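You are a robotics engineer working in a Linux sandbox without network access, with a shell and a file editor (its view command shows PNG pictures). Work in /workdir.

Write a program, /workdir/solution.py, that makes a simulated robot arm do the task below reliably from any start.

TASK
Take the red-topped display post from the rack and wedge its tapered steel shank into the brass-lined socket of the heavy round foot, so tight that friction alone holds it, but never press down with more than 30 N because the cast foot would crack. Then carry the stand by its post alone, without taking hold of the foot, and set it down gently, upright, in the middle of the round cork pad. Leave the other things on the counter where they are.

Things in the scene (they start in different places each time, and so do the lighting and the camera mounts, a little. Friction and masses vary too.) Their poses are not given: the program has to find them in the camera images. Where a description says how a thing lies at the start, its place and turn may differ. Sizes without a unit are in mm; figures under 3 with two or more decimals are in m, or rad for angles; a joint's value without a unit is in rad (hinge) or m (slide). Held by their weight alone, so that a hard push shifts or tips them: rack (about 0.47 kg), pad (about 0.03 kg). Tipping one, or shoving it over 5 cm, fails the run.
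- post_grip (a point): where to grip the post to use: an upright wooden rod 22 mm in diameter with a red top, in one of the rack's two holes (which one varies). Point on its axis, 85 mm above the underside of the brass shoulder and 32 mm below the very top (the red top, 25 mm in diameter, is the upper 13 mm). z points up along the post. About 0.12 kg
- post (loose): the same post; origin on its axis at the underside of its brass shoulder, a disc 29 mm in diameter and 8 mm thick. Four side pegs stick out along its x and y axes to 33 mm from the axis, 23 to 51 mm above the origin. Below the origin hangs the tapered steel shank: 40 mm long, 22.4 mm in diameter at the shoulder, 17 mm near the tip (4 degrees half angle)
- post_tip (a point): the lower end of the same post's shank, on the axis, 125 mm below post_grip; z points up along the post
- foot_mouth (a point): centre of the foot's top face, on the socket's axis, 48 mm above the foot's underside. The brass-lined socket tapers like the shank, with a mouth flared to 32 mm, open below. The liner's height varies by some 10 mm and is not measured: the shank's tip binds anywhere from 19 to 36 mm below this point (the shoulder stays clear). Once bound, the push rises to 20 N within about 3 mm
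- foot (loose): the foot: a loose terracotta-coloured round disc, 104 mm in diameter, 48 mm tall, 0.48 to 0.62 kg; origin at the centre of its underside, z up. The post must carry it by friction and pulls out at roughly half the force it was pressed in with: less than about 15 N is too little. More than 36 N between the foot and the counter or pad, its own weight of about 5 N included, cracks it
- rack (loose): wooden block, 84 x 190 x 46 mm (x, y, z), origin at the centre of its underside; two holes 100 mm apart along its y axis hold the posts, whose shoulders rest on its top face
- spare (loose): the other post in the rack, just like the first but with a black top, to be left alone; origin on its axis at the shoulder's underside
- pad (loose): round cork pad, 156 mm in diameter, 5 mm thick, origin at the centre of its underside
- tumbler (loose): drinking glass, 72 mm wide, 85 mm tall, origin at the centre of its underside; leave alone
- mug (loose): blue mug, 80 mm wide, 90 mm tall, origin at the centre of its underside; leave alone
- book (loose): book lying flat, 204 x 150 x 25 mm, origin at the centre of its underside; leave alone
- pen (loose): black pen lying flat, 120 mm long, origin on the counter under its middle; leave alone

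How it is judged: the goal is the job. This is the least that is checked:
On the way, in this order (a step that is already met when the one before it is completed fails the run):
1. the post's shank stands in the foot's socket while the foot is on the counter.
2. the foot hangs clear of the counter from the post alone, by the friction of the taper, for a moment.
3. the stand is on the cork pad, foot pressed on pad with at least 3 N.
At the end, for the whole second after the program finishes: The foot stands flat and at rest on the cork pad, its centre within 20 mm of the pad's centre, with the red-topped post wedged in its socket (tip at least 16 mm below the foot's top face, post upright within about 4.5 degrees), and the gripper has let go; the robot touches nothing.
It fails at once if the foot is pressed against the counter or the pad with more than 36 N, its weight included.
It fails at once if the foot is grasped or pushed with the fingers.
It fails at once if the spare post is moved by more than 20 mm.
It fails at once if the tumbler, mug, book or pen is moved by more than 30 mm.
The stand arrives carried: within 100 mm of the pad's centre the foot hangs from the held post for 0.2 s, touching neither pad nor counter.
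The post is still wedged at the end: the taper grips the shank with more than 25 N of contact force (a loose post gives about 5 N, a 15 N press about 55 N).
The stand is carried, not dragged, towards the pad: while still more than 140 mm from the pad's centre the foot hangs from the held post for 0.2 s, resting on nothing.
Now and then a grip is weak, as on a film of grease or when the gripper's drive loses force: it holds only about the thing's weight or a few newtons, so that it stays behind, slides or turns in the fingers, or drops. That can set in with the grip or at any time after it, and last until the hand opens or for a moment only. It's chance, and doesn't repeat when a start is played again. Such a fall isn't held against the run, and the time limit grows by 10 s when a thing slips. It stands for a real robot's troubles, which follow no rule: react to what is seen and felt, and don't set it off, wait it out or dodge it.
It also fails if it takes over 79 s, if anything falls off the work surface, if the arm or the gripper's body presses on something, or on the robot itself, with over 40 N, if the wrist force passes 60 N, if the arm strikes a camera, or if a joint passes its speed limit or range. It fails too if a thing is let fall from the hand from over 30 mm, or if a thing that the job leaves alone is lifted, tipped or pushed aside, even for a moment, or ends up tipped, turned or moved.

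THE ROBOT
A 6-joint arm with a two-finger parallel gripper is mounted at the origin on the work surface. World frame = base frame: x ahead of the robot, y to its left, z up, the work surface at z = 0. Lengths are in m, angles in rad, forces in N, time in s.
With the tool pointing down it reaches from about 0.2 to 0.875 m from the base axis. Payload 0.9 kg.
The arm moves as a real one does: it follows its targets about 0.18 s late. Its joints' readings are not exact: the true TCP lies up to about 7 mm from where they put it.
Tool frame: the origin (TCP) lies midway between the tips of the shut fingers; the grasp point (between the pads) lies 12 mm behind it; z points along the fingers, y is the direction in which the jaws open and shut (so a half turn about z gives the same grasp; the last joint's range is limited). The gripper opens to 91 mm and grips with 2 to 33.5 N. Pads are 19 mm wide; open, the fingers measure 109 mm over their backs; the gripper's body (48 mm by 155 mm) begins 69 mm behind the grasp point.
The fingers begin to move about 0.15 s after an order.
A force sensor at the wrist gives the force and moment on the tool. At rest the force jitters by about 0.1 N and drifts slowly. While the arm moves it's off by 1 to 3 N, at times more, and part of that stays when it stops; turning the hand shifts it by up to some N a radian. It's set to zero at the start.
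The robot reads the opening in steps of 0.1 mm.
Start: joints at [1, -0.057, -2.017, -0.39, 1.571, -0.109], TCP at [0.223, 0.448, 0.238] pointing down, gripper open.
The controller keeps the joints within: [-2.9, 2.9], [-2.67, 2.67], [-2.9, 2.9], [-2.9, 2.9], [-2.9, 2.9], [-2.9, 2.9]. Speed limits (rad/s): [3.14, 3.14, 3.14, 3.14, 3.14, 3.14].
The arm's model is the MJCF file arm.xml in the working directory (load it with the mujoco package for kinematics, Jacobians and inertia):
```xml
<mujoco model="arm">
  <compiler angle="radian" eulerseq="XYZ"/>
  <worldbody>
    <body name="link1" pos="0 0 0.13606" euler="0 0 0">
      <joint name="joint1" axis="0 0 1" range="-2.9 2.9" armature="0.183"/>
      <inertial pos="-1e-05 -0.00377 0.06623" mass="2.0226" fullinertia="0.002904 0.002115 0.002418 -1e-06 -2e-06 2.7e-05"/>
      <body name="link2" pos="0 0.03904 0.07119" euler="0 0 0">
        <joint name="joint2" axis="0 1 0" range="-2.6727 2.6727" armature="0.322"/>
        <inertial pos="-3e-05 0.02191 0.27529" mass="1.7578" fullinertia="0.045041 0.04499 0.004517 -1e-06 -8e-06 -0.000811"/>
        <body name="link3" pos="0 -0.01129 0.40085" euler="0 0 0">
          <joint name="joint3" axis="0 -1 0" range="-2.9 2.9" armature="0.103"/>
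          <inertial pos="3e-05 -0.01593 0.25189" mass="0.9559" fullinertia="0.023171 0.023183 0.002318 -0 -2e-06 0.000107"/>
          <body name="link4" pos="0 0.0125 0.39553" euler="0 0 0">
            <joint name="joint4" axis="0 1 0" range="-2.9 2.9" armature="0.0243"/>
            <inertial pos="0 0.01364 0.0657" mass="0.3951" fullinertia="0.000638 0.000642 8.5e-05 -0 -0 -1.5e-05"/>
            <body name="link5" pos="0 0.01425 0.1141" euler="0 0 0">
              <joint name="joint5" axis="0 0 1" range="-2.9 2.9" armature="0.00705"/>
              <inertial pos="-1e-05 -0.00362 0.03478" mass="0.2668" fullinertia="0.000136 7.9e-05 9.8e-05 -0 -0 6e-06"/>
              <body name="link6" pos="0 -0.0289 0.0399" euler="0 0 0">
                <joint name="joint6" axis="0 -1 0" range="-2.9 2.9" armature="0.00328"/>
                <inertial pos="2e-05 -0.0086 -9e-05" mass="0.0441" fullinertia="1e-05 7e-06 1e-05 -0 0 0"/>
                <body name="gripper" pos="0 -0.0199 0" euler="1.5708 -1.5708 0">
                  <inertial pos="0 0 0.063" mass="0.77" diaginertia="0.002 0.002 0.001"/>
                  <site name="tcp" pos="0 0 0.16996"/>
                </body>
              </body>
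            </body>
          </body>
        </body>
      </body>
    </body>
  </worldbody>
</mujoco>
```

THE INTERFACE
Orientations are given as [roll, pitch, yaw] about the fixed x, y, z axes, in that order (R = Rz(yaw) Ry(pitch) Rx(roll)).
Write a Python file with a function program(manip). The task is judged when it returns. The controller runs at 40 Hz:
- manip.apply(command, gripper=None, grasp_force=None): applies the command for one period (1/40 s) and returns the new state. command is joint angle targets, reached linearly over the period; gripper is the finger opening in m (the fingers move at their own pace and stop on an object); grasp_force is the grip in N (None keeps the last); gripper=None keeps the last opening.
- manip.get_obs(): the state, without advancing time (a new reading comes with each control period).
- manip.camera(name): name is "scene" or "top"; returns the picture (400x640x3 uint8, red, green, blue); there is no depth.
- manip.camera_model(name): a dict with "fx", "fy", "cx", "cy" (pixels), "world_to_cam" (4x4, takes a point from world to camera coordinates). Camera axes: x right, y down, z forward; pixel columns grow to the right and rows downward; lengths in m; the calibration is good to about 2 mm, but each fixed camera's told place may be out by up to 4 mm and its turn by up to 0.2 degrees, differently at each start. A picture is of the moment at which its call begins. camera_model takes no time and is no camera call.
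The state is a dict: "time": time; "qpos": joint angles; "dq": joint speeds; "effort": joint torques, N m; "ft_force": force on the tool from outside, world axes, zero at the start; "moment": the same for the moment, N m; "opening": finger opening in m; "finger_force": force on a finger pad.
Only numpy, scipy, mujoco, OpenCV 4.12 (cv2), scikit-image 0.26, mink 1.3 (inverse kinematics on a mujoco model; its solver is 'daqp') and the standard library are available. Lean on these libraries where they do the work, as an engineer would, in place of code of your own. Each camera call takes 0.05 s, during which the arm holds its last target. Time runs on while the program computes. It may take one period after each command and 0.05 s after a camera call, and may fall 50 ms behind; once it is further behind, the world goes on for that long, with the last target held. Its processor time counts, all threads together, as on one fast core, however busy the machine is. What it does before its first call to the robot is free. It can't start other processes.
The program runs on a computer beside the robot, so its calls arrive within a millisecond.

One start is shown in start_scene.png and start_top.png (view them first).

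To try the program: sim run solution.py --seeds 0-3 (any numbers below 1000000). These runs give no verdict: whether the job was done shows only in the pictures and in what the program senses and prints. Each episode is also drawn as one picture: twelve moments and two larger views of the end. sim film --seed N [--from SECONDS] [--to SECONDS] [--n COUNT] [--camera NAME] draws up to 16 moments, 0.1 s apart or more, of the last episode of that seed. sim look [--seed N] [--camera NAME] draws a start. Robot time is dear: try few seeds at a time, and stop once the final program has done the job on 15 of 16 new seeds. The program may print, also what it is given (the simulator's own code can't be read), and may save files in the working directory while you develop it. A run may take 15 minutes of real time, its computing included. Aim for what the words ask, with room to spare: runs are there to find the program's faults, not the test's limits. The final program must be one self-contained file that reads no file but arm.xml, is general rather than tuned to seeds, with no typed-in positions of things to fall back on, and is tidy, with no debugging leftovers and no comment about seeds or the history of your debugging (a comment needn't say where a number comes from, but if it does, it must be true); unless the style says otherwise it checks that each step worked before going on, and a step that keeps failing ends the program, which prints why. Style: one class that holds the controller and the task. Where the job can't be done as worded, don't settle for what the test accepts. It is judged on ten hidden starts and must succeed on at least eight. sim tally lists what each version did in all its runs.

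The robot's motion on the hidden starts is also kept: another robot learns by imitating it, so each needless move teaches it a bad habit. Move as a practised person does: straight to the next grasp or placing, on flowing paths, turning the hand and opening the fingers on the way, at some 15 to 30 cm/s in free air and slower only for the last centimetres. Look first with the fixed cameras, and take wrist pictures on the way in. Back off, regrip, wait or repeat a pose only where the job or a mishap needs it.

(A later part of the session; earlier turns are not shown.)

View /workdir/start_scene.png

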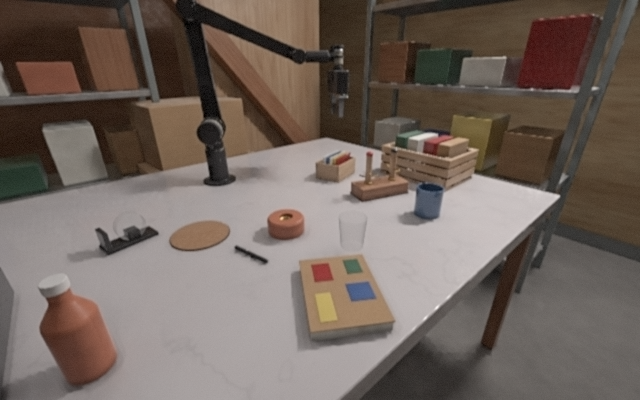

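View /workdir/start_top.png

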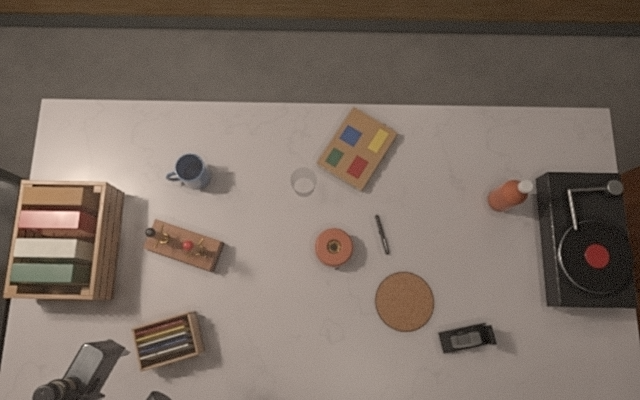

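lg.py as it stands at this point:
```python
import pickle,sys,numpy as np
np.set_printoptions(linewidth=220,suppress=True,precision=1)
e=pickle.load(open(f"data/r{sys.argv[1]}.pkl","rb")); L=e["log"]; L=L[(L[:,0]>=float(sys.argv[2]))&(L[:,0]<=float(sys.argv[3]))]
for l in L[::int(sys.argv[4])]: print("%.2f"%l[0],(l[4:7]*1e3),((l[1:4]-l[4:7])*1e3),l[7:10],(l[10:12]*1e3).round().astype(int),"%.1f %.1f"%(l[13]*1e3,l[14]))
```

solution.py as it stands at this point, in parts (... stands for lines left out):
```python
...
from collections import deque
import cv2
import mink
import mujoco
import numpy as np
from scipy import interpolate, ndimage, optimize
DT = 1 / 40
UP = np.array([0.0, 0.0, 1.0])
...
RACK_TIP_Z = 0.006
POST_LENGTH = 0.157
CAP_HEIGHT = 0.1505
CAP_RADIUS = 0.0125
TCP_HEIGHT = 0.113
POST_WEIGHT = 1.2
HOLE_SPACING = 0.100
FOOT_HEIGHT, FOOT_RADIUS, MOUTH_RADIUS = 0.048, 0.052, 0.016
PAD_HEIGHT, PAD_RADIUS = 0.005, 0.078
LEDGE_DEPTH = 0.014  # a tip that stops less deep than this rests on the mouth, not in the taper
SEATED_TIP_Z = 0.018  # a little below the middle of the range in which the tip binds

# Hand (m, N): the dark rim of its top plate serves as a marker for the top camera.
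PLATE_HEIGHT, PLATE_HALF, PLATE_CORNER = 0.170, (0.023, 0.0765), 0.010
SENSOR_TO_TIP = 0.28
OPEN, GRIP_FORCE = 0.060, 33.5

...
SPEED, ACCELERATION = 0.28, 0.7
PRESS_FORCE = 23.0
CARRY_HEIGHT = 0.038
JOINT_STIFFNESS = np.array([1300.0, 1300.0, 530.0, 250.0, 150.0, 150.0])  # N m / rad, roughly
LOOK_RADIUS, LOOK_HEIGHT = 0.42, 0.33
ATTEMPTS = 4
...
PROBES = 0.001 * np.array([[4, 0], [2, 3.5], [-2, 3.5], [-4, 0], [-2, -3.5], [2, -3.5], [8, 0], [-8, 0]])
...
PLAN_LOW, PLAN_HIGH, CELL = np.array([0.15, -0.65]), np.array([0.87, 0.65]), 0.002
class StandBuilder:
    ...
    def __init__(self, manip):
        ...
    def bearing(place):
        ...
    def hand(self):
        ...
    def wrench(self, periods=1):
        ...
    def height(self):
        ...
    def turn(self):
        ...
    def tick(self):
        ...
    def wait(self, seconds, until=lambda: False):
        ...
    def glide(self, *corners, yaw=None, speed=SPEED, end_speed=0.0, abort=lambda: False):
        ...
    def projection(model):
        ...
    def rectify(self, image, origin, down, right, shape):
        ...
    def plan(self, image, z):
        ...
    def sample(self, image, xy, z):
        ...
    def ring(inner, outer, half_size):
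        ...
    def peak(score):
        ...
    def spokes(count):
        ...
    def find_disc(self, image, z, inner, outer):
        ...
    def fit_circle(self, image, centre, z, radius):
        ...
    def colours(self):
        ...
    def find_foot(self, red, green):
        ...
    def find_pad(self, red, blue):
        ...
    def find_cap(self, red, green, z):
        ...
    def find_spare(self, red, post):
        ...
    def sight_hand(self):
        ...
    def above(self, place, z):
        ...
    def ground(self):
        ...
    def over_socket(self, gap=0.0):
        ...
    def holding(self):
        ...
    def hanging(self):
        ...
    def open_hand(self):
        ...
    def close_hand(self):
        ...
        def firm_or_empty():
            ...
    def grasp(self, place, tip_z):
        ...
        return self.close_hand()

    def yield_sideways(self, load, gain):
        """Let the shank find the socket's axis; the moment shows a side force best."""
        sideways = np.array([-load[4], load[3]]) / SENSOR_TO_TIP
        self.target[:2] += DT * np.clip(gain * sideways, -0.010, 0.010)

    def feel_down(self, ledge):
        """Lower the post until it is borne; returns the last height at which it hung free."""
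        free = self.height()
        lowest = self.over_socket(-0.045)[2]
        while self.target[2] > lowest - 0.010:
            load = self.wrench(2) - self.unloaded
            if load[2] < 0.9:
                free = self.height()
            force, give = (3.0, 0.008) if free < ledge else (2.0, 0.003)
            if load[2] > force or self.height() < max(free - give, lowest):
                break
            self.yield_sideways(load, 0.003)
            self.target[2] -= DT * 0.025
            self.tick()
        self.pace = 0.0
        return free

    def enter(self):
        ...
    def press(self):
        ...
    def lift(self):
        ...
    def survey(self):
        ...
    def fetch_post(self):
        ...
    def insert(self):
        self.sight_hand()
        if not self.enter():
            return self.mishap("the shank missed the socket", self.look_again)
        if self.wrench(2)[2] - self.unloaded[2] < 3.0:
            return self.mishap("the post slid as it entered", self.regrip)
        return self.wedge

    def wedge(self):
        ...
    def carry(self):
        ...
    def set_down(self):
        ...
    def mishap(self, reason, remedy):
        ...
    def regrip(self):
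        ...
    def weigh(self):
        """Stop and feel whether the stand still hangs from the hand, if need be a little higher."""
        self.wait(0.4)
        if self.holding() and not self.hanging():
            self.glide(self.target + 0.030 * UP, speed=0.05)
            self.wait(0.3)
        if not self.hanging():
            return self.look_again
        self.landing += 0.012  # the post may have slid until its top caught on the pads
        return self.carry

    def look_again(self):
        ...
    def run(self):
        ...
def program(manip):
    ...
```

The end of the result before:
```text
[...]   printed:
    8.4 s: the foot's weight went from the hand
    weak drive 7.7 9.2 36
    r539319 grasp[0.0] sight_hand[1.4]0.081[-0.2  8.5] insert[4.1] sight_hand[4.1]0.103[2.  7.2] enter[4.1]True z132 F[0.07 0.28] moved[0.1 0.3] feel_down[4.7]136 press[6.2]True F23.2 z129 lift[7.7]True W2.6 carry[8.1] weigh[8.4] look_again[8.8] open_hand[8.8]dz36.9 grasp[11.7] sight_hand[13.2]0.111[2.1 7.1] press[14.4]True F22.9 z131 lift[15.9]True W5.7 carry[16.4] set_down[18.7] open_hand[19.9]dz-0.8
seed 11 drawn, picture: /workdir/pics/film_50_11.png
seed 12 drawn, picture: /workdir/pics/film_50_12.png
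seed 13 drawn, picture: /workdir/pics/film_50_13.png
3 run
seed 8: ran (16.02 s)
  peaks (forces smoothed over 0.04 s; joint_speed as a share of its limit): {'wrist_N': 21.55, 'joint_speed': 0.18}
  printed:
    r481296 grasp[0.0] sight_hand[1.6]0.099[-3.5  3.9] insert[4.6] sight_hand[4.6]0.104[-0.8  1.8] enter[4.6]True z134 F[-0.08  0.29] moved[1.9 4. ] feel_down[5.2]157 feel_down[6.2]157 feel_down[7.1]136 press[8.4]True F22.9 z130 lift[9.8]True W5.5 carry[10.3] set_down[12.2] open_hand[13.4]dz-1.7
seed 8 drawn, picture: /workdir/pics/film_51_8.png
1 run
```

```bash
cd /workdir; python3 lg.py 410174 4.9 13.8 4; python3 lg.py 481296 5.4 7.6 4;  python3 lg.py 539319 7.7 9 3
```

```text
4.90 [626.7  -2.7 174.6] [-0.5 -0.7 -7.7] [-0.2  1.7 -1.3] [-65  -7] 23.1 33.5
5.00 [626.4  -3.  170.1] [-0.3 -0.4 -6.4] [ 0.3  1.6 -1.1] [-74  -3] 23.1 33.5
5.10 [628.1  -2.6 169.6] [-2.  -0.8  1. ] [-0.4  1.7  5. ] [-75 140] 23.1 33.5
5.20 [627.4  -2.1 169.5] [ 0.  -1.1  4.7] [-0.3  1.5  4.2] [-206   23] 23.1 33.5
5.30 [626.4  -2.6 169.8] [ 3.6 -0.1  5.4] [0.1 1.7 0.3] [-107  -81] 23.1 33.5
5.40 [626.8  -3.1 170.9] [3.3 0.4 4.2] [-0.   1.8 -1.2] [-64  -8] 23.1 33.5
5.50 [628.3  -3.6 173. ] [1.8 0.9 2.1] [ 0.1  1.7 -1.2] [-78 -14] 23.1 33.5
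5.60 [629.1  -3.3 173.9] [ 0.9  0.7 -1.3] [ 0.1  1.6 -1.2] [-77  -3] 23.1 33.5
5.70 [629.5  -3.3 173.1] [ 0.6  0.6 -3. ] [ 0.1  1.7 -1.7] [-85   6] 23.1 33.5
5.80 [630.5  -3.4 172.3] [-0.5  0.6 -4.7] [ 0.   1.7 -1. ] [-81  -5] 23.1 33.5
5.90 [630.8  -2.9 170.3] [-0.8  0.2 -5.2] [-0.3  1.7 -0.8] [-64  83] 23.1 33.5
6.00 [632.   -2.4 170.1] [-2.  -0.3  0.9] [-0.2  1.9  4.2] [-74 157] 23.1 33.5
6.10 [631.3  -2.1 170.1] [-1.8 -1.9  4.4] [0.2 1.8 4.2] [-73  68] 23.1 33.5
6.20 [629.3  -2.3 170.2] [-0.6 -4.2  5.2] [-0.1  1.8 -0.3] [-75 -51] 23.1 33.5
6.30 [628.3  -2.6 171.1] [ 0.4 -3.8  4.2] [-0.1  2.  -1.2] [-20 -13] 23.1 33.5
6.40 [628.   -4.5 172.3] [ 0.7 -2.   3. ] [ 0.4  1.5 -1.3] [-68  10] 23.1 33.5
6.50 [627.9  -6.3 173.1] [ 0.8 -0.2 -0.3] [-0.   1.5 -1.2] [-79  -3] 23.1 33.5
6.60 [628.3  -7.8 173.4] [ 0.4  1.4 -3. ] [ 0.1  1.5 -1.3] [-63   3] 23.1 33.5
6.70 [629.2  -8.2 173.7] [-0.5  1.7 -5.8] [ 0.1  1.5 -0.5] [-61  -9] 23.1 33.5
6.80 [629.3  -7.3 171.4] [-0.6  0.8 -6.1] [-0.3  2.   1.3] [-58  95] 23.1 33.5
6.90 [630.1  -5.7 170.1] [-1.5 -0.8  0.2] [-0.6  2.2  4. ] [-62 177] 23.1 33.5
7.00 [630.1  -5.4 170. ] [-1.8 -1.1  3.6] [0.1 2.2 5. ] [-49 134] 23.1 33.5
7.10 [628.2  -5.6 170.1] [-1.9 -1.3  6.6] [0.4 1.8 0.9] [-78 -47] 23.1 33.5
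7.20 [626.4  -5.6 171.5] [-1.6 -1.6  5.6] [-0.2  1.6 -1. ] [-84   2] 23.1 33.5
7.30 [625.6  -6.1 174.3] [-0.8 -1.1  2.8] [-0.3  1.5 -0.8] [-74  -9] 23.1 33.5
7.40 [625.1  -6.6 175.6] [-0.3 -0.6  0.8] [-0.   1.6 -0.8] [-70  -8] 23.1 33.5
7.50 [624.7  -6.9 175.9] [ 0.  -0.3 -1.9] [ 0.   1.5 -0.7] [-61 -16] 23.1 33.5
7.60 [624.5  -7.  175.2] [ 0.3 -0.2 -3.8] [ 0.1  1.5 -0.8] [-66   2] 23.1 33.5
7.70 [624.8  -7.2 174.3] [ 0.  -0.  -5.3] [ 0.3  1.5 -0.8] [-73   4] 23.1 33.5
7.80 [624.7  -7.2 171.7] [ 0.   0.  -5.2] [ 0.1  1.9 -0.9] [-75  -2] 23.1 33.5
7.90 [625.6  -7.  170.1] [-0.8 -0.1 -6.2] [-0.2  2.   2.8] [162 143] 23.1 33.5
8.00 [626.2  -6.9 170.1] [-1.7  0.1  2.8] [-0.1  2.8  4.7] [217 127] 23.1 33.5
8.10 [624.7  -7.  170.1] [-2.   2.3  5.1] [-0.2  2.2  2. ] [88 15] 23.1 33.5
8.20 [622.9  -6.8 170.7] [-0.7  2.7  4.6] [ 0.3  1.6 -1.6] [-67  26] 23.1 33.5
8.30 [622.2  -6.1 172.3] [-0.  2.  3.] [-0.1  1.4 -1.2] [-72  -2] 23.1 33.5
8.40 [622.1  -5.1 173.6] [0.1 1.  0.5] [-0.   1.5 -1. ] [-73  -1] 23.1 33.5
8.50 [621.9  -4.5 173.6] [ 0.3  0.4 -2.1] [ 0.2  1.8 -1.3] [-85   7] 23.1 33.5
8.60 [621.9  -4.3 173.2] [ 0.3  0.2 -4.1] [ 0.1  1.8 -1.2] [-86  10] 23.1 33.5
8.70 [622.2  -4.2 171.9] [ 0.   0.1 -5.3] [ 0.2  1.7 -1. ] [-70  14] 23.1 33.5
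8.80 [622.6  -4.1 170. ] [-0.5 -0.  -6. ] [-0.1  2.   1.9] [-30  89] 23.1 33.5
8.90 [623.3  -4.  169.9] [-1.1  0.1  2.6] [-0.4  2.   3.6] [-13  61] 23.1 33.5
9.00 [622.3  -4.  170. ] [0.7 2.2 5.3] [0.3 1.8 1.8] [-76 -71] 23.1 33.5
9.10 [621.4  -3.7 170.3] [2.2 3.4 5.3] [ 0.2  1.7 -0.4] [-62 -31] 23.1 33.5
9.20 [621.6  -3.  171.4] [1.9 2.7 4.2] [ 0.1  1.4 -0.9] [-61  -6] 23.1 33.5
9.30 [622.4  -2.1 173. ] [1.1 1.8 1.9] [ 0.2  1.8 -1. ] [-67   0] 23.1 33.5
9.40 [622.9  -0.8 173.8] [ 0.7  0.5 -1.3] [ 0.1  1.6 -1. ] [-68 -16] 23.1 33.5
9.50 [623.5   0.2 174.2] [-0.  -0.4 -4.3] [ 0.2  1.5 -0.8] [-60  -1] 23.1 33.5
9.60 [624.5   0.8 174. ] [-1.  -1.  -6.5] [ 0.2  1.6 -0.7] [-74 -12] 23.1 33.5
9.70 [624.3   1.1 171.1] [-0.7 -1.4 -6.1] [ 0.2  1.5 -1.3] [-71 -14] 23.1 33.5
9.80 [623.9   0.6 167.8] [-0.4 -0.9 -5.3] [-0.   1.6 -1.1] [-62 -14] 23.1 33.5
9.90 [623.7   0.4 164.8] [-0.2 -0.7 -4.8] [-0.   1.3 -1.2] [-71   2] 23.1 33.5
10.00 [623.6   0.5 162. ] [-0.1 -0.8 -4.6] [ 0.   1.9 -0.9] [-92  -2] 23.1 33.5
10.10 [623.6   0.1 159.4] [-0.1 -0.4 -4.4] [ 0.1  1.7 -1.5] [-92 -14] 23.1 33.5
10.20 [623.6  -0.1 156.8] [-0.1 -0.2 -4.4] [ 0.2  1.6 -1.3] [-89 -30] 23.1 33.5
10.30 [623.6  -0.3 154.3] [-0.1 -0.1 -4.4] [ 0.6  1.7 -1.4] [-84 -35] 23.1 33.5
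10.40 [623.7  -0.4 151.9] [-0.1 -0.  -4.4] [ 0.2  1.6 -0.4] [-74 -44] 23.1 33.5
10.50 [623.9  -0.4 149.7] [-0.3  0.  -4.7] [ 0.   1.7 -0.1] [-75 -20] 23.1 33.5
10.60 [624.4  -0.3 148.1] [-0.8 -0.   1.5] [0.1 1.6 1.9] [-65  19] 23.1 33.5
10.70 [624.1  -0.6 147.9] [0.4 0.4 5.2] [0.2 1.8 2.4] [-21 -30] 23.1 33.5
10.80 [623.1  -0.9 148. ] [4.2 1.3 6.6] [ 0.7  1.4 -1.7] [ -26 -146] 23.1 33.5
10.90 [624.1  -0.9 149.8] [3.4 1.3 4.9] [-0.4  1.8 -1.5] [27 14] 23.1 33.5
11.00 [625.7  -0.1 152. ] [1.7 0.5 2.7] [-0.1  1.6 -1.1] [-79  76] 23.1 33.5
11.10 [626.5   0.3 153. ] [ 0.9  0.1 -0.2] [-0.4  1.7 -1.3] [-72 113] 23.1 33.5
11.20 [626.7   0.3 153.2] [ 0.5  0.1 -2.9] [-0.4  1.4 -1.7] [-78 125] 23.1 33.5
11.30 [627.8   0.5 153.5] [-0.7 -0.1 -5.7] [-0.8  1.7 -1. ] [-54 154] 23.1 33.5
11.40 [628.2   0.5 151.7] [-1.3 -0.1 -6.4] [-0.8  1.9 -0.6] [-56 155] 23.1 33.5
11.50 [628.1   0.5 149. ] [-1.3 -0.  -6.2] [-0.7  1.5  1.3] [-41 186] 23.1 33.5
11.60 [628.3   0.4 147.7] [-1.4  0.   2.7] [-0.9  1.8  2.4] [-57 209] 23.1 33.5
11.70 [627.4  -0.  147.7] [ 1.4 -0.2  6.1] [-0.2  2.   1.3] [-77  23] 23.1 33.5
11.80 [626.5  -0.4 147.9] [ 5.8 -1.   7.2] [-0.2  1.9 -2.5] [-65   2] 23.1 33.5
11.90 [628.9  -0.3 151.3] [ 5.1 -1.7  3.9] [-0.3  2.3 -1.3] [ 35 176] 23.1 33.5
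12.00 [631.8   0.5 154.3] [ 2.2 -2.4  0.9] [-0.3  1.8 -1. ] [ 67 240] 23.1 33.5
12.10 [632.9   0.2 154.9] [ 1.  -2.1 -0.2] [-0.7  2.3 -1.4] [193 274] 23.1 33.5
12.20 [633.4  -0.1 154.7] [ 0.3 -1.5 -2.6] [-0.7  2.5 -0.9] [214 258] 23.1 33.5
12.30 [633.9  -0.4 153.9] [-0.6 -0.9 -4.3] [-0.7  2.9 -0.9] [238 286] 23.1 33.5
12.40 [634.6  -0.9 152.7] [-1.5 -0.1 -5.6] [-1.   2.6 -0.7] [171 248] 23.1 33.5
12.50 [634.2  -1.  150. ] [-1.4  0.3 -5.4] [-0.6  2.7 -0.1] [160 241] 23.1 33.5
12.60 [634.6  -1.  148.7] [-2.   0.5  0.3] [-1.2  3.   3.5] [228 283] 23.1 33.5
12.70 [634.3  -1.1 148.3] [-3.1  0.1  3.7] [-1.3  2.8  2.2] [169 287] 23.1 33.5
12.80 [631.9  -1.3 148.4] [-3.9 -0.6  5.5] [-0.6  2.1 -0.7] [ 62 130] 23.1 33.5
12.90 [628.9  -1.8 149.4] [-4.4 -1.2  5.3] [-0.1  2.5 -1.5] [62 18] 23.1 33.5
13.00 [626.4  -2.4 152. ] [-5.5 -1.6  3. ] [ 0.2  2.6 -1.3] [137 -13] 23.1 33.5
13.10 [623.1  -3.2 153.7] [-4.8 -1.6  1.4] [ 0.1  2.9 -0.9] [166 -71] 23.1 33.5
13.20 [620.2  -3.9 154.4] [-2.  -0.9  0.6] [ 0.4  2.7 -1.1] [210 -86] 23.1 33.5
13.30 [619.   -4.3 154.8] [-0.7 -0.6  0.2] [ 0.1  3.1 -1.3] [ 226 -118] 23.1 33.5
13.40 [618.6  -4.4 154.9] [-0.2 -0.1 -2.3] [ 0.2  3.  -0.9] [ 251 -102] 23.1 33.5
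13.50 [618.7  -4.4 154.6] [-0.2  0.2 -4.6] [ 0.1  3.  -0.8] [281 -97] 23.1 33.5
13.60 [618.8  -4.4 153.4] [-0.2  0.6 -5.8] [ 0.4  3.1 -0.7] [330 -66] 23.1 33.5
13.70 [618.8  -4.4 150.7] [-0.1  1.  -5.6] [-0.2  2.9 -0.1] [346 -75] 23.1 33.5
13.80 [619.5  -4.2 148.8] [-0.8  1.2 -5.4] [-0.1  3.2  3.2] [367 -15] 23.1 33.5
5.40 [432.5  40.  164.7] [-0.  -1.  -4.7] [-3.   3.8 -1.4] [-1  4] 22.6 33.5
5.50 [432.5  40.7 161.9] [-0.  -1.7 -4.4] [-2.5  4.3 -1.2] [ 4 12] 22.6 33.5
5.60 [432.5  40.4 159.3] [-0.  -1.5 -4.3] [-2.6  4.1 -1.3] [-5  4] 22.6 33.5
5.70 [432.4  39.6 156.8] [ 0.  -0.6 -4.3] [-2.7  4.  -1.7] [-14  -9] 22.6 33.5
5.80 [434.2  39.9 156.5] [-1.7 -0.9  0.9] [-2.3  4.5  4.2] [73 48] 22.6 33.5
5.90 [433.5  39.7 156.5] [ 0.2 -0.2  4.4] [-2.7  4.3  3.6] [30 30] 22.6 33.5
6.00 [432.2  39.2 156.7] [3.9 1.3 5.1] [-2.7  3.8 -0.6] [ 0 -2] 22.6 33.5
6.10 [433.   39.  158.1] [3.1 1.5 3.7] [-2.8  3.8 -1. ] [-9 14] 22.6 33.5
6.20 [434.5  38.9 159.9] [1.6 1.6 1.9] [-2.5  4.1 -1.1] [ -1 -14] 22.6 33.5
6.30 [435.3  39.4 160.7] [ 0.9  1.1 -1.4] [-2.6  4.2 -1. ] [1 3] 22.6 33.5
6.40 [435.8  39.9 160.3] [ 0.3  0.6 -3.5] [-2.6  4.1 -1.4] [2 2] 22.6 33.5
6.50 [437.   40.2 159.5] [-0.8  0.3 -5.2] [-2.2  3.8 -1. ] [-5 -7] 22.6 33.5
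6.60 [436.9  40.4 156.9] [-0.7  0.1 -5.1] [-2.6  3.9 -1.3] [-8  7] 22.6 33.5
6.70 [438.5  40.9 156.5] [-2.4 -0.5  0.9] [-2.5  4.2  4.6] [ 8 30] 22.6 33.5
6.80 [437.5  40.5 156.5] [-1.6 -1.4  4.5] [-2.8  4.   3.6] [-9 26] 22.6 33.5
6.90 [435.   39.4 156.7] [ 0.7 -2.9  5.3] [-2.3  4.1 -0.9] [ -4 -61] 22.6 33.5
7.00 [433.9  38.8 157.6] [ 1.8 -2.3  4.3] [-2.6  4.4 -1.3] [-9 16] 22.6 33.5
7.10 [434.4  37.6 159.4] [ 1.3 -1.1  2.5] [-2.7  4.6 -1.3] [-9 -5] 22.6 33.5
7.20 [434.9  36.9 160.3] [ 0.8 -0.4 -0.9] [-2.7  4.  -1. ] [-11 -19] 22.6 33.5
7.30 [435.6  36.5 160.7] [ 0.1 -0.  -3.8] [-2.6  4.  -1.4] [-8 -9] 22.6 33.5
7.40 [436.6  36.4 160.1] [-0.9  0.1 -5.6] [-3.   3.7 -1. ] [-5 -5] 22.6 33.5
7.50 [436.4  36.4 157.4] [-0.7  0.1 -5.4] [-2.6  4.3 -0.5] [-2  9] 22.6 33.5
7.60 [436.1  36.4 154.4] [-0.4  0.1 -5. ] [-2.7  4.2 -0.9] [-19  15] 22.6 33.5
7.70 [532.3 109.1 127. ] [ 2.5 -0.4  3. ] [5.1 2.7 3.2] [  24 -414] 23.7 1.8
7.78 [530.8 108.2 125. ] [3.9 0.5 8.7] [2.9 2.2 0.9] [  20 -170] 23.7 2.0
7.85 [530.5 108.3 125.2] [ 4.3  0.5 12.3] [ 2.6  2.5 -3.1] [  11 -176] 23.7 2.0
7.92 [529.9 108.1 126.7] [ 4.9  0.6 14.6] [ 1.4  2.  -4.2] [-12   5] 23.7 2.0
8.00 [530.9 108.3 131. ] [ 3.9  0.5 14. ] [ 0.9  1.9 -3.7] [-17  67] 23.7 2.0
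8.07 [532.  108.7 136.2] [ 2.7  0.  12.6] [ 0.5  1.9 -3.6] [-18  84] 23.7 2.0
8.15 [532.  108.9 139.9] [ 2.8 -0.8 14.5] [ 1.5  2.4 -6.8] [-11 -31] 23.7 3.3
8.22 [532.2 109.2 144.7] [ 2.6 -4.7 16.2] [ 1.4  2.3 -7. ] [  9 -19] 23.7 3.3
8.30 [532.8 109.8 151.2] [  2.  -12.1  14. ] [ 1.3  4.5 -6.8] [153 -10] 23.7 3.4
8.38 [534.2 105.9 158.2] [  0.7 -19.5   8.6] [ 1.   3.1 -3.5] [28 15] 24.3 2.0
8.45 [535.6  98.9 163.9] [ -0.6 -27.7   2.8] [ 1.2  2.2 -2.4] [303 172] 24.3 2.3
8.53 [536.8  89.1 167.8] [ -1.8 -17.9  -1.1] [ 1.4  2.4 -0.5] [90 -2] 22.0 1.7
8.60 [537.8  80.2 169.9] [-2.8 -9.  -3.1] [1.2 3.5 1.7] [305  63] 14.1 1.6
8.68 [538.   75.3 170.7] [-3.  -4.1 -3.9] [1.7 2.3 1.3] [ -2 -16] 3.4 0.6
8.75 [538.2  71.4 170.8] [-3.2 -0.2 -4.1] [1.5 0.8 3.5] [ 30 -32] 0.7 1.4
8.82 [537.9  72.1 170.8] [-2.9 -0.9 -4. ] [1.5 2.9 4.3] [ 72 -96] 0.5 2.1
8.90 [537.8  71.6 170.7] [-2.8 -0.4 -4. ] [1.6 2.7 5.8] [ 150 -126] 0.5 2.8
8.97 [537.7  71.7 170.7] [-2.7 -0.5 -3.9] [1.9 3.1 5.9] [ 170 -138] 0.5 3.0
```

```bash
cd /workdir; python3 - <<'E'
s=open("solution.py").read()
def rep(a,b):
    global s
    assert s.count(a)==1,a
    s=s.replace(a,b)
def between(a,b,new):
    global s
    i=s.index(a); j=s.index(b,i); s=s[:i]+new+s[j:]
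rep("LEDGE_DEPTH = 0.014  # a tip that stops less deep than this rests on the mouth, not in the taper\n","")
between("    def feel_down","    def press",'''    def feel_down(self):
        """Lower the post until it is borne; returns the last height at which it hung free."""
        free = self.height()
        lowest = self.over_socket(-0.045)[2]
        while self.target[2] > lowest - 0.010:
            load = self.wrench(2) - self.unloaded
            if load[2] < 0.9:
                free = self.height()
            if load[2] > 3.0 or self.height() < max(free - 0.005, lowest):
                break
            self.yield_sideways(load, 0.003)
            self.target[2] -= DT * 0.025
            self.tick()
        self.pace = 0.0
        return free

    def enter(self):
        """Lower the shank into the socket, probing round about if need be; True if it went in."""
        mouth = self.over_socket()
        start = self.wrench(8)
        clear = self.glide(mouth + 0.014 * UP, mouth + 0.004 * UP, speed=0.045, end_speed=0.025,
                           abort=lambda: self.wrench(2)[2] - start[2] > 2.5)
        self.unloaded = self.wrench(8) if clear else start
        free = self.feel_down()
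        # A post that has slid down in the fingers binds early, but the taper gives and the mouth does not.
        depth, give = mouth[2] - free, free - self.height()
        if depth > 0.014 or (depth > 0.007 and give > 0.002):
            return True
        for probe in PROBES:
            stopped = self.target[2] = self.height()
            aside = np.r_[mouth[:2] + self.turn().as_matrix()[:2, :2] @ probe, free + 0.005]
            self.glide(np.r_[self.target[:2], aside[2]], aside, speed=0.04)
            self.wait(0.2)
            free = self.feel_down()
            if free < stopped - 0.012:
                return True
        return False

''')
rep('''        if not self.enter():
            return self.mishap("the shank missed the socket", self.look_again)
        if self.wrench(2)[2] - self.unloaded[2] < 3.0:
            return self.mishap("the post slid as it entered", self.regrip)
        return self.wedge
''','''        return self.wedge if self.enter() else self.mishap("the shank missed the socket", self.look_again)
''')
rep('''        self.wait(0.4)
        if self.holding() and''','''        self.wait(0.4, until=lambda: not self.holding())
        if self.holding() and''')
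open("solution.py","w").write(s)
E
cat solution.py devtail.py faults.py > dev.py; echo 'PLAN={17:("weak","carry",.7),32:("weak","carry",1.6),27:("slide","grasp",3.6),26:("slide","grasp",3.6),42:("blip","press",.7)}' >> dev.py; sim run dev.py --seeds 12-14; sim run dev.py --seeds 16-16; sed -i '$d' dev.py;  echo 'PLAN={17:("slide","grasp",3.9)}' >> dev.py; sim run dev.py --seeds 12-12
```

```text
seed 12: ran (41.98 s)
  peaks (forces smoothed over 0.04 s; joint_speed as a share of its limit): {'wrist_N': 21.68, 'joint_speed': 0.22}
  printed:
    8.8 s: the foot's weight went from the hand
    22.7 s: the shank missed the socket
    33.9 s: the post slid under the push
    weak drive 8.75 33.95 1001
    r410174 grasp[0.0] sight_hand[1.8]0.105[-2.4  6.1] insert[4.4] sight_hand[4.4]0.112[-1.3  6.9] enter[4.4]True z136 F[-0.17 -0.02] moved[-0.4 -0. ] feel_down[5.0]140 press[6.3]True F22.9 z133 lift[7.5]True W6.7 carry[8.0] weigh[8.8] look_again[10.2] insert[14.2] sight_hand[14.2]0.103[-0.3  7.1] enter[14.2]False z173 F[-0.13 -0.06] moved[-8.2 -0.1] feel_down[14.8]176 feel_down[15.2]176 feel_down[16.2]175 feel_down[17.1]175 feel_down[18.1]175 feel_down[19.1]173 feel_down[20.1]172 feel_down[21.1]174 feel_down[22.2]174 look_again[22.7] insert[26.9] sight_hand[26.9]0.105[-0.7  7.1] enter[26.9]True z145 F[ 0.06 -0.23] moved[-2. -4.] feel_down[27.6]170 feel_down[28.1]171 feel_down[29.1]171 feel_down[30.0]171 feel_down[30.9]168 feel_down[31.9]148 press[33.3]False F5.3 z131 regrip[33.9] open_hand[33.9]dz-5.7 press[34.9]True F22.9 z129 lift[36.5]True W6.5 carry[37.0] set_down[38.2] open_hand[39.4]dz-1.3
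seed 13: ran (32.85 s)
  peaks (forces smoothed over 0.04 s; joint_speed as a share of its limit): {'wrist_N': 21.69, 'joint_speed': 0.31}
  printed:
    9.8 s: the foot's weight went from the hand
    19.4 s: the post slid under the push
    22.7 s: the foot did not lift
    23.9 s: the fingers missed the post
    Stopped the foot's weight went from the hand, after 4 remedies
    weak drive 9.75 19.45 385
    r539319 grasp[0.0] sight_hand[1.4]0.081[-0.2  8.5] insert[4.1] sight_hand[4.1]0.103[2.  7.2] enter[4.1]True z132 F[0.07 0.28] moved[0.1 0.3] feel_down[4.7]136 press[6.2]True F23.2 z129 lift[7.7]True W5.7 carry[8.1] weigh[9.8] look_again[11.2] insert[15.3] sight_hand[15.3]0.104[4.1 6. ] enter[15.3]True z149 F[0.05 0.24] moved[2.1 4.1] feel_down[16.0]171 feel_down[16.5]170 feel_down[17.5]151 press[18.8]False F5.8 z134 regrip[19.4] open_hand[19.4]dz1.5 press[20.4]True F22.9 z130 lift[22.0]False W0.5 regrip[22.7] open_hand[22.7]dz17.2 look_again[23.9] open_hand[23.9]dz-3.4 grasp[27.0] sight_hand[28.7]0.099[4.3 6.3] press[29.8]True F22.6 z130 lift[31.1]True W2.2 
seed 14: ran (8.6 s)
  peaks (forces smoothed over 0.04 s; joint_speed as a share of its limit): {'wrist_N': 2.1, 'joint_speed': 0.2}
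  printed:
    4.3 s: the post slipped from the fingers
    Stopped the post stands neither in the rack nor in the socket
    r508265 grasp[0.0] sight_hand[1.8]0.110[-1.4  7.9]  open_hand[4.3]
seed 12 drawn, picture: /workdir/pics/film_54_12.png
seed 13 drawn, picture: /workdir/pics/film_54_13.png
seed 14 drawn, picture: /workdir/pics/film_54_14.png
3 run
seed 16: ran (17.2 s)
  peaks (forces smoothed over 0.04 s; joint_speed as a share of its limit): {'wrist_N': 22.06, 'joint_speed': 0.19}
  printed:
    8.0 s: the post slid under the push
    weak drive 7.775 7.9 6
    r469420 grasp[0.0] sight_hand[1.9]0.092[-4.8  0.9] insert[4.9] sight_hand[4.9]0.106[-3.4  1.9] enter[4.9]True z129 F[ 0.11 -1.19] moved[ 0.2 -2.2] feel_down[5.4]132 press[7.0]False F17.9 z116 regrip[8.0] open_hand[8.0] press[9.1]True F23.6 z130 lift[10.7]True W6.5 carry[11.1] set_down[13.3] open_hand[14.6]dz-1.5
seed 16 drawn, picture: /workdir/pics/film_55_16.png
1 run
seed 12: ran (35.28 s)
  peaks (forces smoothed over 0.04 s; joint_speed as a share of its limit): {'wrist_N': 22.26, 'joint_speed': 0.19}
  printed:
    12.3 s: the foot's weight went from the hand
    26.7 s: the foot did not lift
    weak drive 4.075 32.85 14
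    r410174 grasp[0.0] sight_hand[1.8]0.105[-2.4  6.1] insert[4.4] sight_hand[4.4]0.112[-1.3  6.9] enter[4.4]True z148 F[0.13 0.07] moved[-1.9 -3.4] feel_down[5.0]170 feel_down[5.5]170 feel_down[6.4]172 feel_down[7.4]170 feel_down[8.4]171 feel_down[9.3]150 press[10.7]True F22.7 z144 lift[11.9]True W2.9 carry[12.3] weigh[12.3] look_again[13.7] insert[18.1] sight_hand[18.1]0.109[-1.1  7. ] enter[18.1]True z148 F[0.2  0.08] moved[-1.7 -3.4] feel_down[18.8]170 feel_down[19.3]170 feel_down[20.2]171 feel_down[21.2]170 feel_down[22.1]170 feel_down[23.1]150 press[24.4]True F23.4 z144 lift[25.9]False W-0.1 regrip[26.7] open_hand[26.7]dz17.2 press[28.1]True F22.7 z127 lift[29.4]True W6.6 carry[29.9] set_down[31.6] open_hand[32.7]dz-0.5
seed 12 drawn, picture: /workdir/pics/film_56_12.png
1 run
```

```bash
cd /workdir; python3 lg.py 539319 19.2 24 4; sim film --seed 13 --from 18.6 --to 24.6 --n 16; python3 lg.py 508265 3.5 4.5 2
```

View /workdir/pics/film_54_13.png

View /workdir/pics/film_54_14.png

```text
19.20 [ 529.4 -216.6  138.7] [ 2.7 -1.6  3.1] [4.1 2.7 4. ] [-72  55] 23.7 2.0
19.30 [ 528.3 -216.   136.2] [ 3.8 -2.2  1.9] [4.1 2.8 4.8] [-67  69] 23.7 2.0
19.40 [ 528.4 -216.1  134.2] [ 3.7 -2.1  3.9] [3.7 3.  3.4] [-61  62] 23.7 2.0
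19.50 [ 529.2 -216.3  134.4] [ 2.9 -1.9  3.8] [3.9 3.3 1.7] [ 59 107] 22.6 33.5
19.60 [ 529.6 -216.6  134.5] [ 2.5 -1.6  3.6] [ 4.1  2.8 -0.2] [-64  20] 23.7 0.2
19.70 [ 530.1 -216.9  135. ] [ 2.  -1.4  3.1] [ 4.1  3.1 -0.2] [-20  11] 35.2 0.0
19.80 [ 530.9 -217.3  135.8] [ 1.2 -1.   0.7] [4.1 2.8 0.1] [-8  7] 49.8 0.0
19.90 [ 531.6 -217.7  136.2] [ 0.5 -0.5 -4.4] [4.  3.1 0.3] [-3 21] 58.6 0.0
20.00 [ 532.7 -218.3  134.9] [-0.6  0.1 -3.9] [4.4 3.2 0.2] [-17  -4] 59.8 0.0
20.10 [ 532.8 -218.4  133.1] [-0.7  0.2 -2.1] [ 4.1  3.  -0.1] [-11  -8] 60.0 0.0
20.20 [ 532.6 -218.4  132.1] [-0.6  0.1 -1.1] [4.  2.6 0.2] [-30   4] 50.8 0.1
20.30 [ 532.5 -218.6  131.8] [-0.4  0.4 -0.8] [3.5 2.3 0.8] [-152   97] 36.6 0.5
20.40 [ 533.5 -216.5  131.7] [-1.4 -1.7 -0.7] [5.8 8.  3.4] [1049 -223] 22.5 33.5
20.50 [ 533.9 -216.   131.9] [-1.8 -2.1 -1.2] [4.4 3.1 2.2] [203 -97] 21.9 33.2
20.60 [ 533.4 -216.8  131.7] [-1.3 -1.2 -1.2] [4.6 3.1 3.8] [ 262 -258] 22.0 33.1
20.70 [ 533.3 -216.5  131.4] [-1.  -1.4 -1.2] [4.7 3.6 6.9] [ 302 -248] 22.0 33.1
20.80 [ 532.9 -216.8  131.1] [-0.5 -1.  -1.2] [4.5 2.9 8.8] [ 328 -297] 22.0 33.0
20.90 [ 532.6 -217.   130.8] [-0.2 -0.7 -1.1] [ 4.4  3.  11.2] [ 365 -284] 22.0 33.0
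21.00 [ 532.7 -217.3  130.6] [-0.1 -0.3 -1.2] [ 4.1  2.9 13.3] [ 413 -211] 22.0 33.1
21.10 [ 532.7 -217.3  130.4] [-0.  -0.1 -1.3] [ 4.2  2.9 15.6] [ 434 -212] 22.0 33.1
21.20 [ 532.7 -217.3  130.2] [ 0.   0.1 -1.3] [ 4.   3.1 16.8] [ 464 -188] 22.0 33.1
21.30 [ 532.9 -217.5  130.1] [-0.1  0.5 -1.4] [ 4.   3.3 18.2] [ 509 -165] 22.0 33.1
21.40 [ 532.7 -217.6  129.8] [ 0.1  0.7 -1.2] [ 3.9  3.2 19.9] [ 569 -186] 22.0 33.1
21.50 [ 532.6 -217.6  129.6] [ 0.4  0.9 -1.1] [ 3.9  3.2 21. ] [ 612 -168] 22.0 33.1
21.60 [ 532.2 -217.4  129.6] [ 0.8  0.9 -1.2] [ 3.9  3.2 20.6] [ 596 -194] 22.0 33.1
21.70 [ 531.8 -217.2  129.5] [ 1.3  0.9 -1.1] [ 3.7  3.2 20.8] [ 593 -178] 22.0 33.1
21.80 [ 531.5 -217.2  129.3] [ 1.6  1.1 -1.1] [ 3.6  3.4 21.8] [ 660 -142] 22.0 33.1
21.90 [ 531.6 -217.   129.3] [1.5 0.9 0. ] [ 3.4  3.  21.5] [567 -92] 22.0 33.1
22.00 [ 532.8 -217.5  129.5] [ 0.4  1.4 -0.2] [ 4.2  2.7 17.5] [530  32] 22.0 33.4
22.10 [ 532.7 -217.   130.1] [0.5 0.9 4.3] [ 4.2  3.1 10.4] [ 378 -111] 21.9 33.2
22.20 [ 532.4 -215.9  130.8] [ 0.8 -0.2  8.6] [5.8 2.8 2.3] [ 163 -470] 21.9 33.0
22.30 [ 531.2 -213.5  131.7] [ 2.  -2.5 12.7] [ 5.3  3.6 -2.8] [ 209 -377] 21.9 33.1
22.40 [ 529.7 -214.9  135.4] [ 3.4 -1.2 14. ] [ 3.2  2.8 -1.5] [ 81 122] 21.8 33.4
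22.50 [ 530.8 -217.1  142.7] [2.3 1.  7.9] [ 3.4  3.6 -0.9] [ 49 179] 21.8 33.6
22.60 [ 531.6 -217.4  147.2] [1.5 1.4 3.3] [ 3.2  2.5 -1.2] [-104  206] 21.8 33.6
22.70 [ 532.  -217.4  149.1] [1.1 1.3 1.5] [ 3.7  2.8 -1.4] [-149  220] 21.8 33.6
22.80 [ 532.2 -217.3  149.8] [0.9 1.2 0.7] [ 3.5  2.9 -1.3] [-158  261] 21.8 33.6
22.90 [ 532.6 -216.8  150.2] [0.5 0.8 0.4] [ 4.3  3.  -0.4] [-12   2] 22.8 0.0
23.00 [ 533.9 -215.9  151.5] [-0.8 -0.2 -0.9] [ 4.2  3.8 -0. ] [12 46] 34.4 0.3
23.10 [ 533.8 -216.1  151.5] [-0.7  0.  -2.8] [ 4.1  3.2 -0.2] [ -9 -16] 48.7 0.0
23.20 [ 534.3 -216.5  151.7] [-1.1  0.4 -8.7] [4.1 3.1 0.2] [-12  -5] 58.5 0.0
23.30 [ 534.6 -216.6  148.8] [ -1.5   0.6 -11.6] [ 3.9  3.1 -0.1] [-17   2] 59.8 0.0
23.40 [ 534.  -216.4  142.7] [ -0.9   0.3 -10.9] [ 3.9  3.1 -0.3] [-12  13] 60.0 0.0
23.50 [ 533.5 -216.1  136.6] [-0.4  0.  -5.6] [4.1 3.  0.1] [-4  5] 60.0 0.0
23.60 [ 533.3 -216.   133.1] [-0.1 -0.1 -2.1] [4.  2.9 0.1] [-8  6] 60.0 0.0
23.70 [ 533.3 -216.1  131.9] [-0.1  0.  -0.9] [ 4.2  2.7 -0. ] [-22   3] 50.8 0.1
23.80 [ 533.3 -216.2  131.5] [-0.1  0.1 -0.5] [3.7 2.3 0. ] [-99  44] 36.6 0.2
23.90 [ 533.2 -216.   131.2] [-0.1 -0.  -0.2] [3.9 2.9 0. ] [ 7 -3] 21.8 0.0
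24.00 [ 533.3 -215.9  131.1] [-0.1 -0.2 -0.1] [ 4.1  2.9 -0. ] [ -5 -10] 6.9 0.0
picture: /workdir/pics/part_3_13.png
3.50 [554.7 230.8 166.3] [  6.6 -20.2  35.1] [ 0.4  0.7 -1.2] [ 9 -9] 22.6 33.5
3.55 [556.3 226.4 176.5] [  7.3 -24.   31.7] [-0.2  1.  -1.3] [21 -7] 22.6 33.5
3.60 [558.1 221.  185.9] [  8.1 -27.9  27.9] [-1.   1.1 -0.8] [25 -1] 22.6 33.5
3.65 [560.1 214.5 194.2] [  9.1 -32.   23.9] [-1.1  1.5 -2. ] [19  2] 22.6 33.5
3.70 [562.3 206.8 201.5] [ 10.3 -36.4  19.7] [-0.9  1.2 -1.5] [28 -6] 22.6 33.5
3.75 [564.9 197.9 207.5] [ 11.4 -40.8  15.2] [ 0.1  1.1 -0.6] [38  8] 22.6 33.5
3.80 [567.9 187.7 212.3] [ 12.2 -43.9  10.7] [ 0.5  1.  -0.5] [ 5 14] 23.8 0.1
3.85 [571.4 176.3 216.1] [ 12.5 -45.8   6.5] [-1.1  0.5 -0.9] [-44  85] 24.3 1.5
3.90 [574.6 164.4 217.9] [ 13.  -47.1   3.7] [-0.4  1.7 -0.8] [27 10] 24.6 0.7
3.95 [578.3 151.8 219.1] [ 13.  -47.7   0.6] [-0.1  0.8 -0.7] [-12  -6] 24.6 0.4
4.00 [582.  138.9 219.9] [ 12.8 -47.1  -3. ] [-0.2  1.3 -0.4] [-6 -4] 24.6 0.2
4.05 [585.8 125.8 220.4] [ 11.9 -44.2  -7.1] [0.4 0.4 0.5] [-28   1] 24.6 0.0
4.10 [589.6 112.3 219.5] [ 10.4 -38.9 -10.6] [-0.4  0.9 -0.2] [ -4 -15] 24.6 0.0
4.15 [593.1  99.5 217.5] [  8.6 -32.1 -13.5] [-1.1  0.2 -0. ] [-1  4] 24.6 0.0
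4.20 [596.4  88.8 215. ] [  6.4 -25.5 -16.4] [-0.4  0.4 -0.3] [-26  -5] 24.6 0.0
4.25 [599.3  80.3 211.9] [  4.3 -19.4 -19.1] [-0.8  0.4  0.5] [-54 -16] 24.6 0.0
4.30 [601.2  73.6 207.4] [  2.6 -13.5 -19.3] [ 0.  -0.1  0.1] [-47 -19] 21.3 0.0
4.35 [602.3  68.6 202. ] [  1.5  -8.7 -17. ] [ 0.3  0.5 -0.8] [-53 -17] 15.4 0.0
4.40 [602.8  65.2 196.6] [  1.   -5.3 -11.6] [-0.3  0.9 -0.7] [-39 -11] 8.4 0.0
4.45 [603.   63.1 192.2] [ 0.8 -3.3 -7.2] [ 0.1  0.7 -0.7] [-28  -8] 3.0 0.0
4.50 [603.2  61.9 189.3] [ 0.6 -2.  -4.3] [-0.4  0.6  0.1] [-18   3] 1.1 0.0
```

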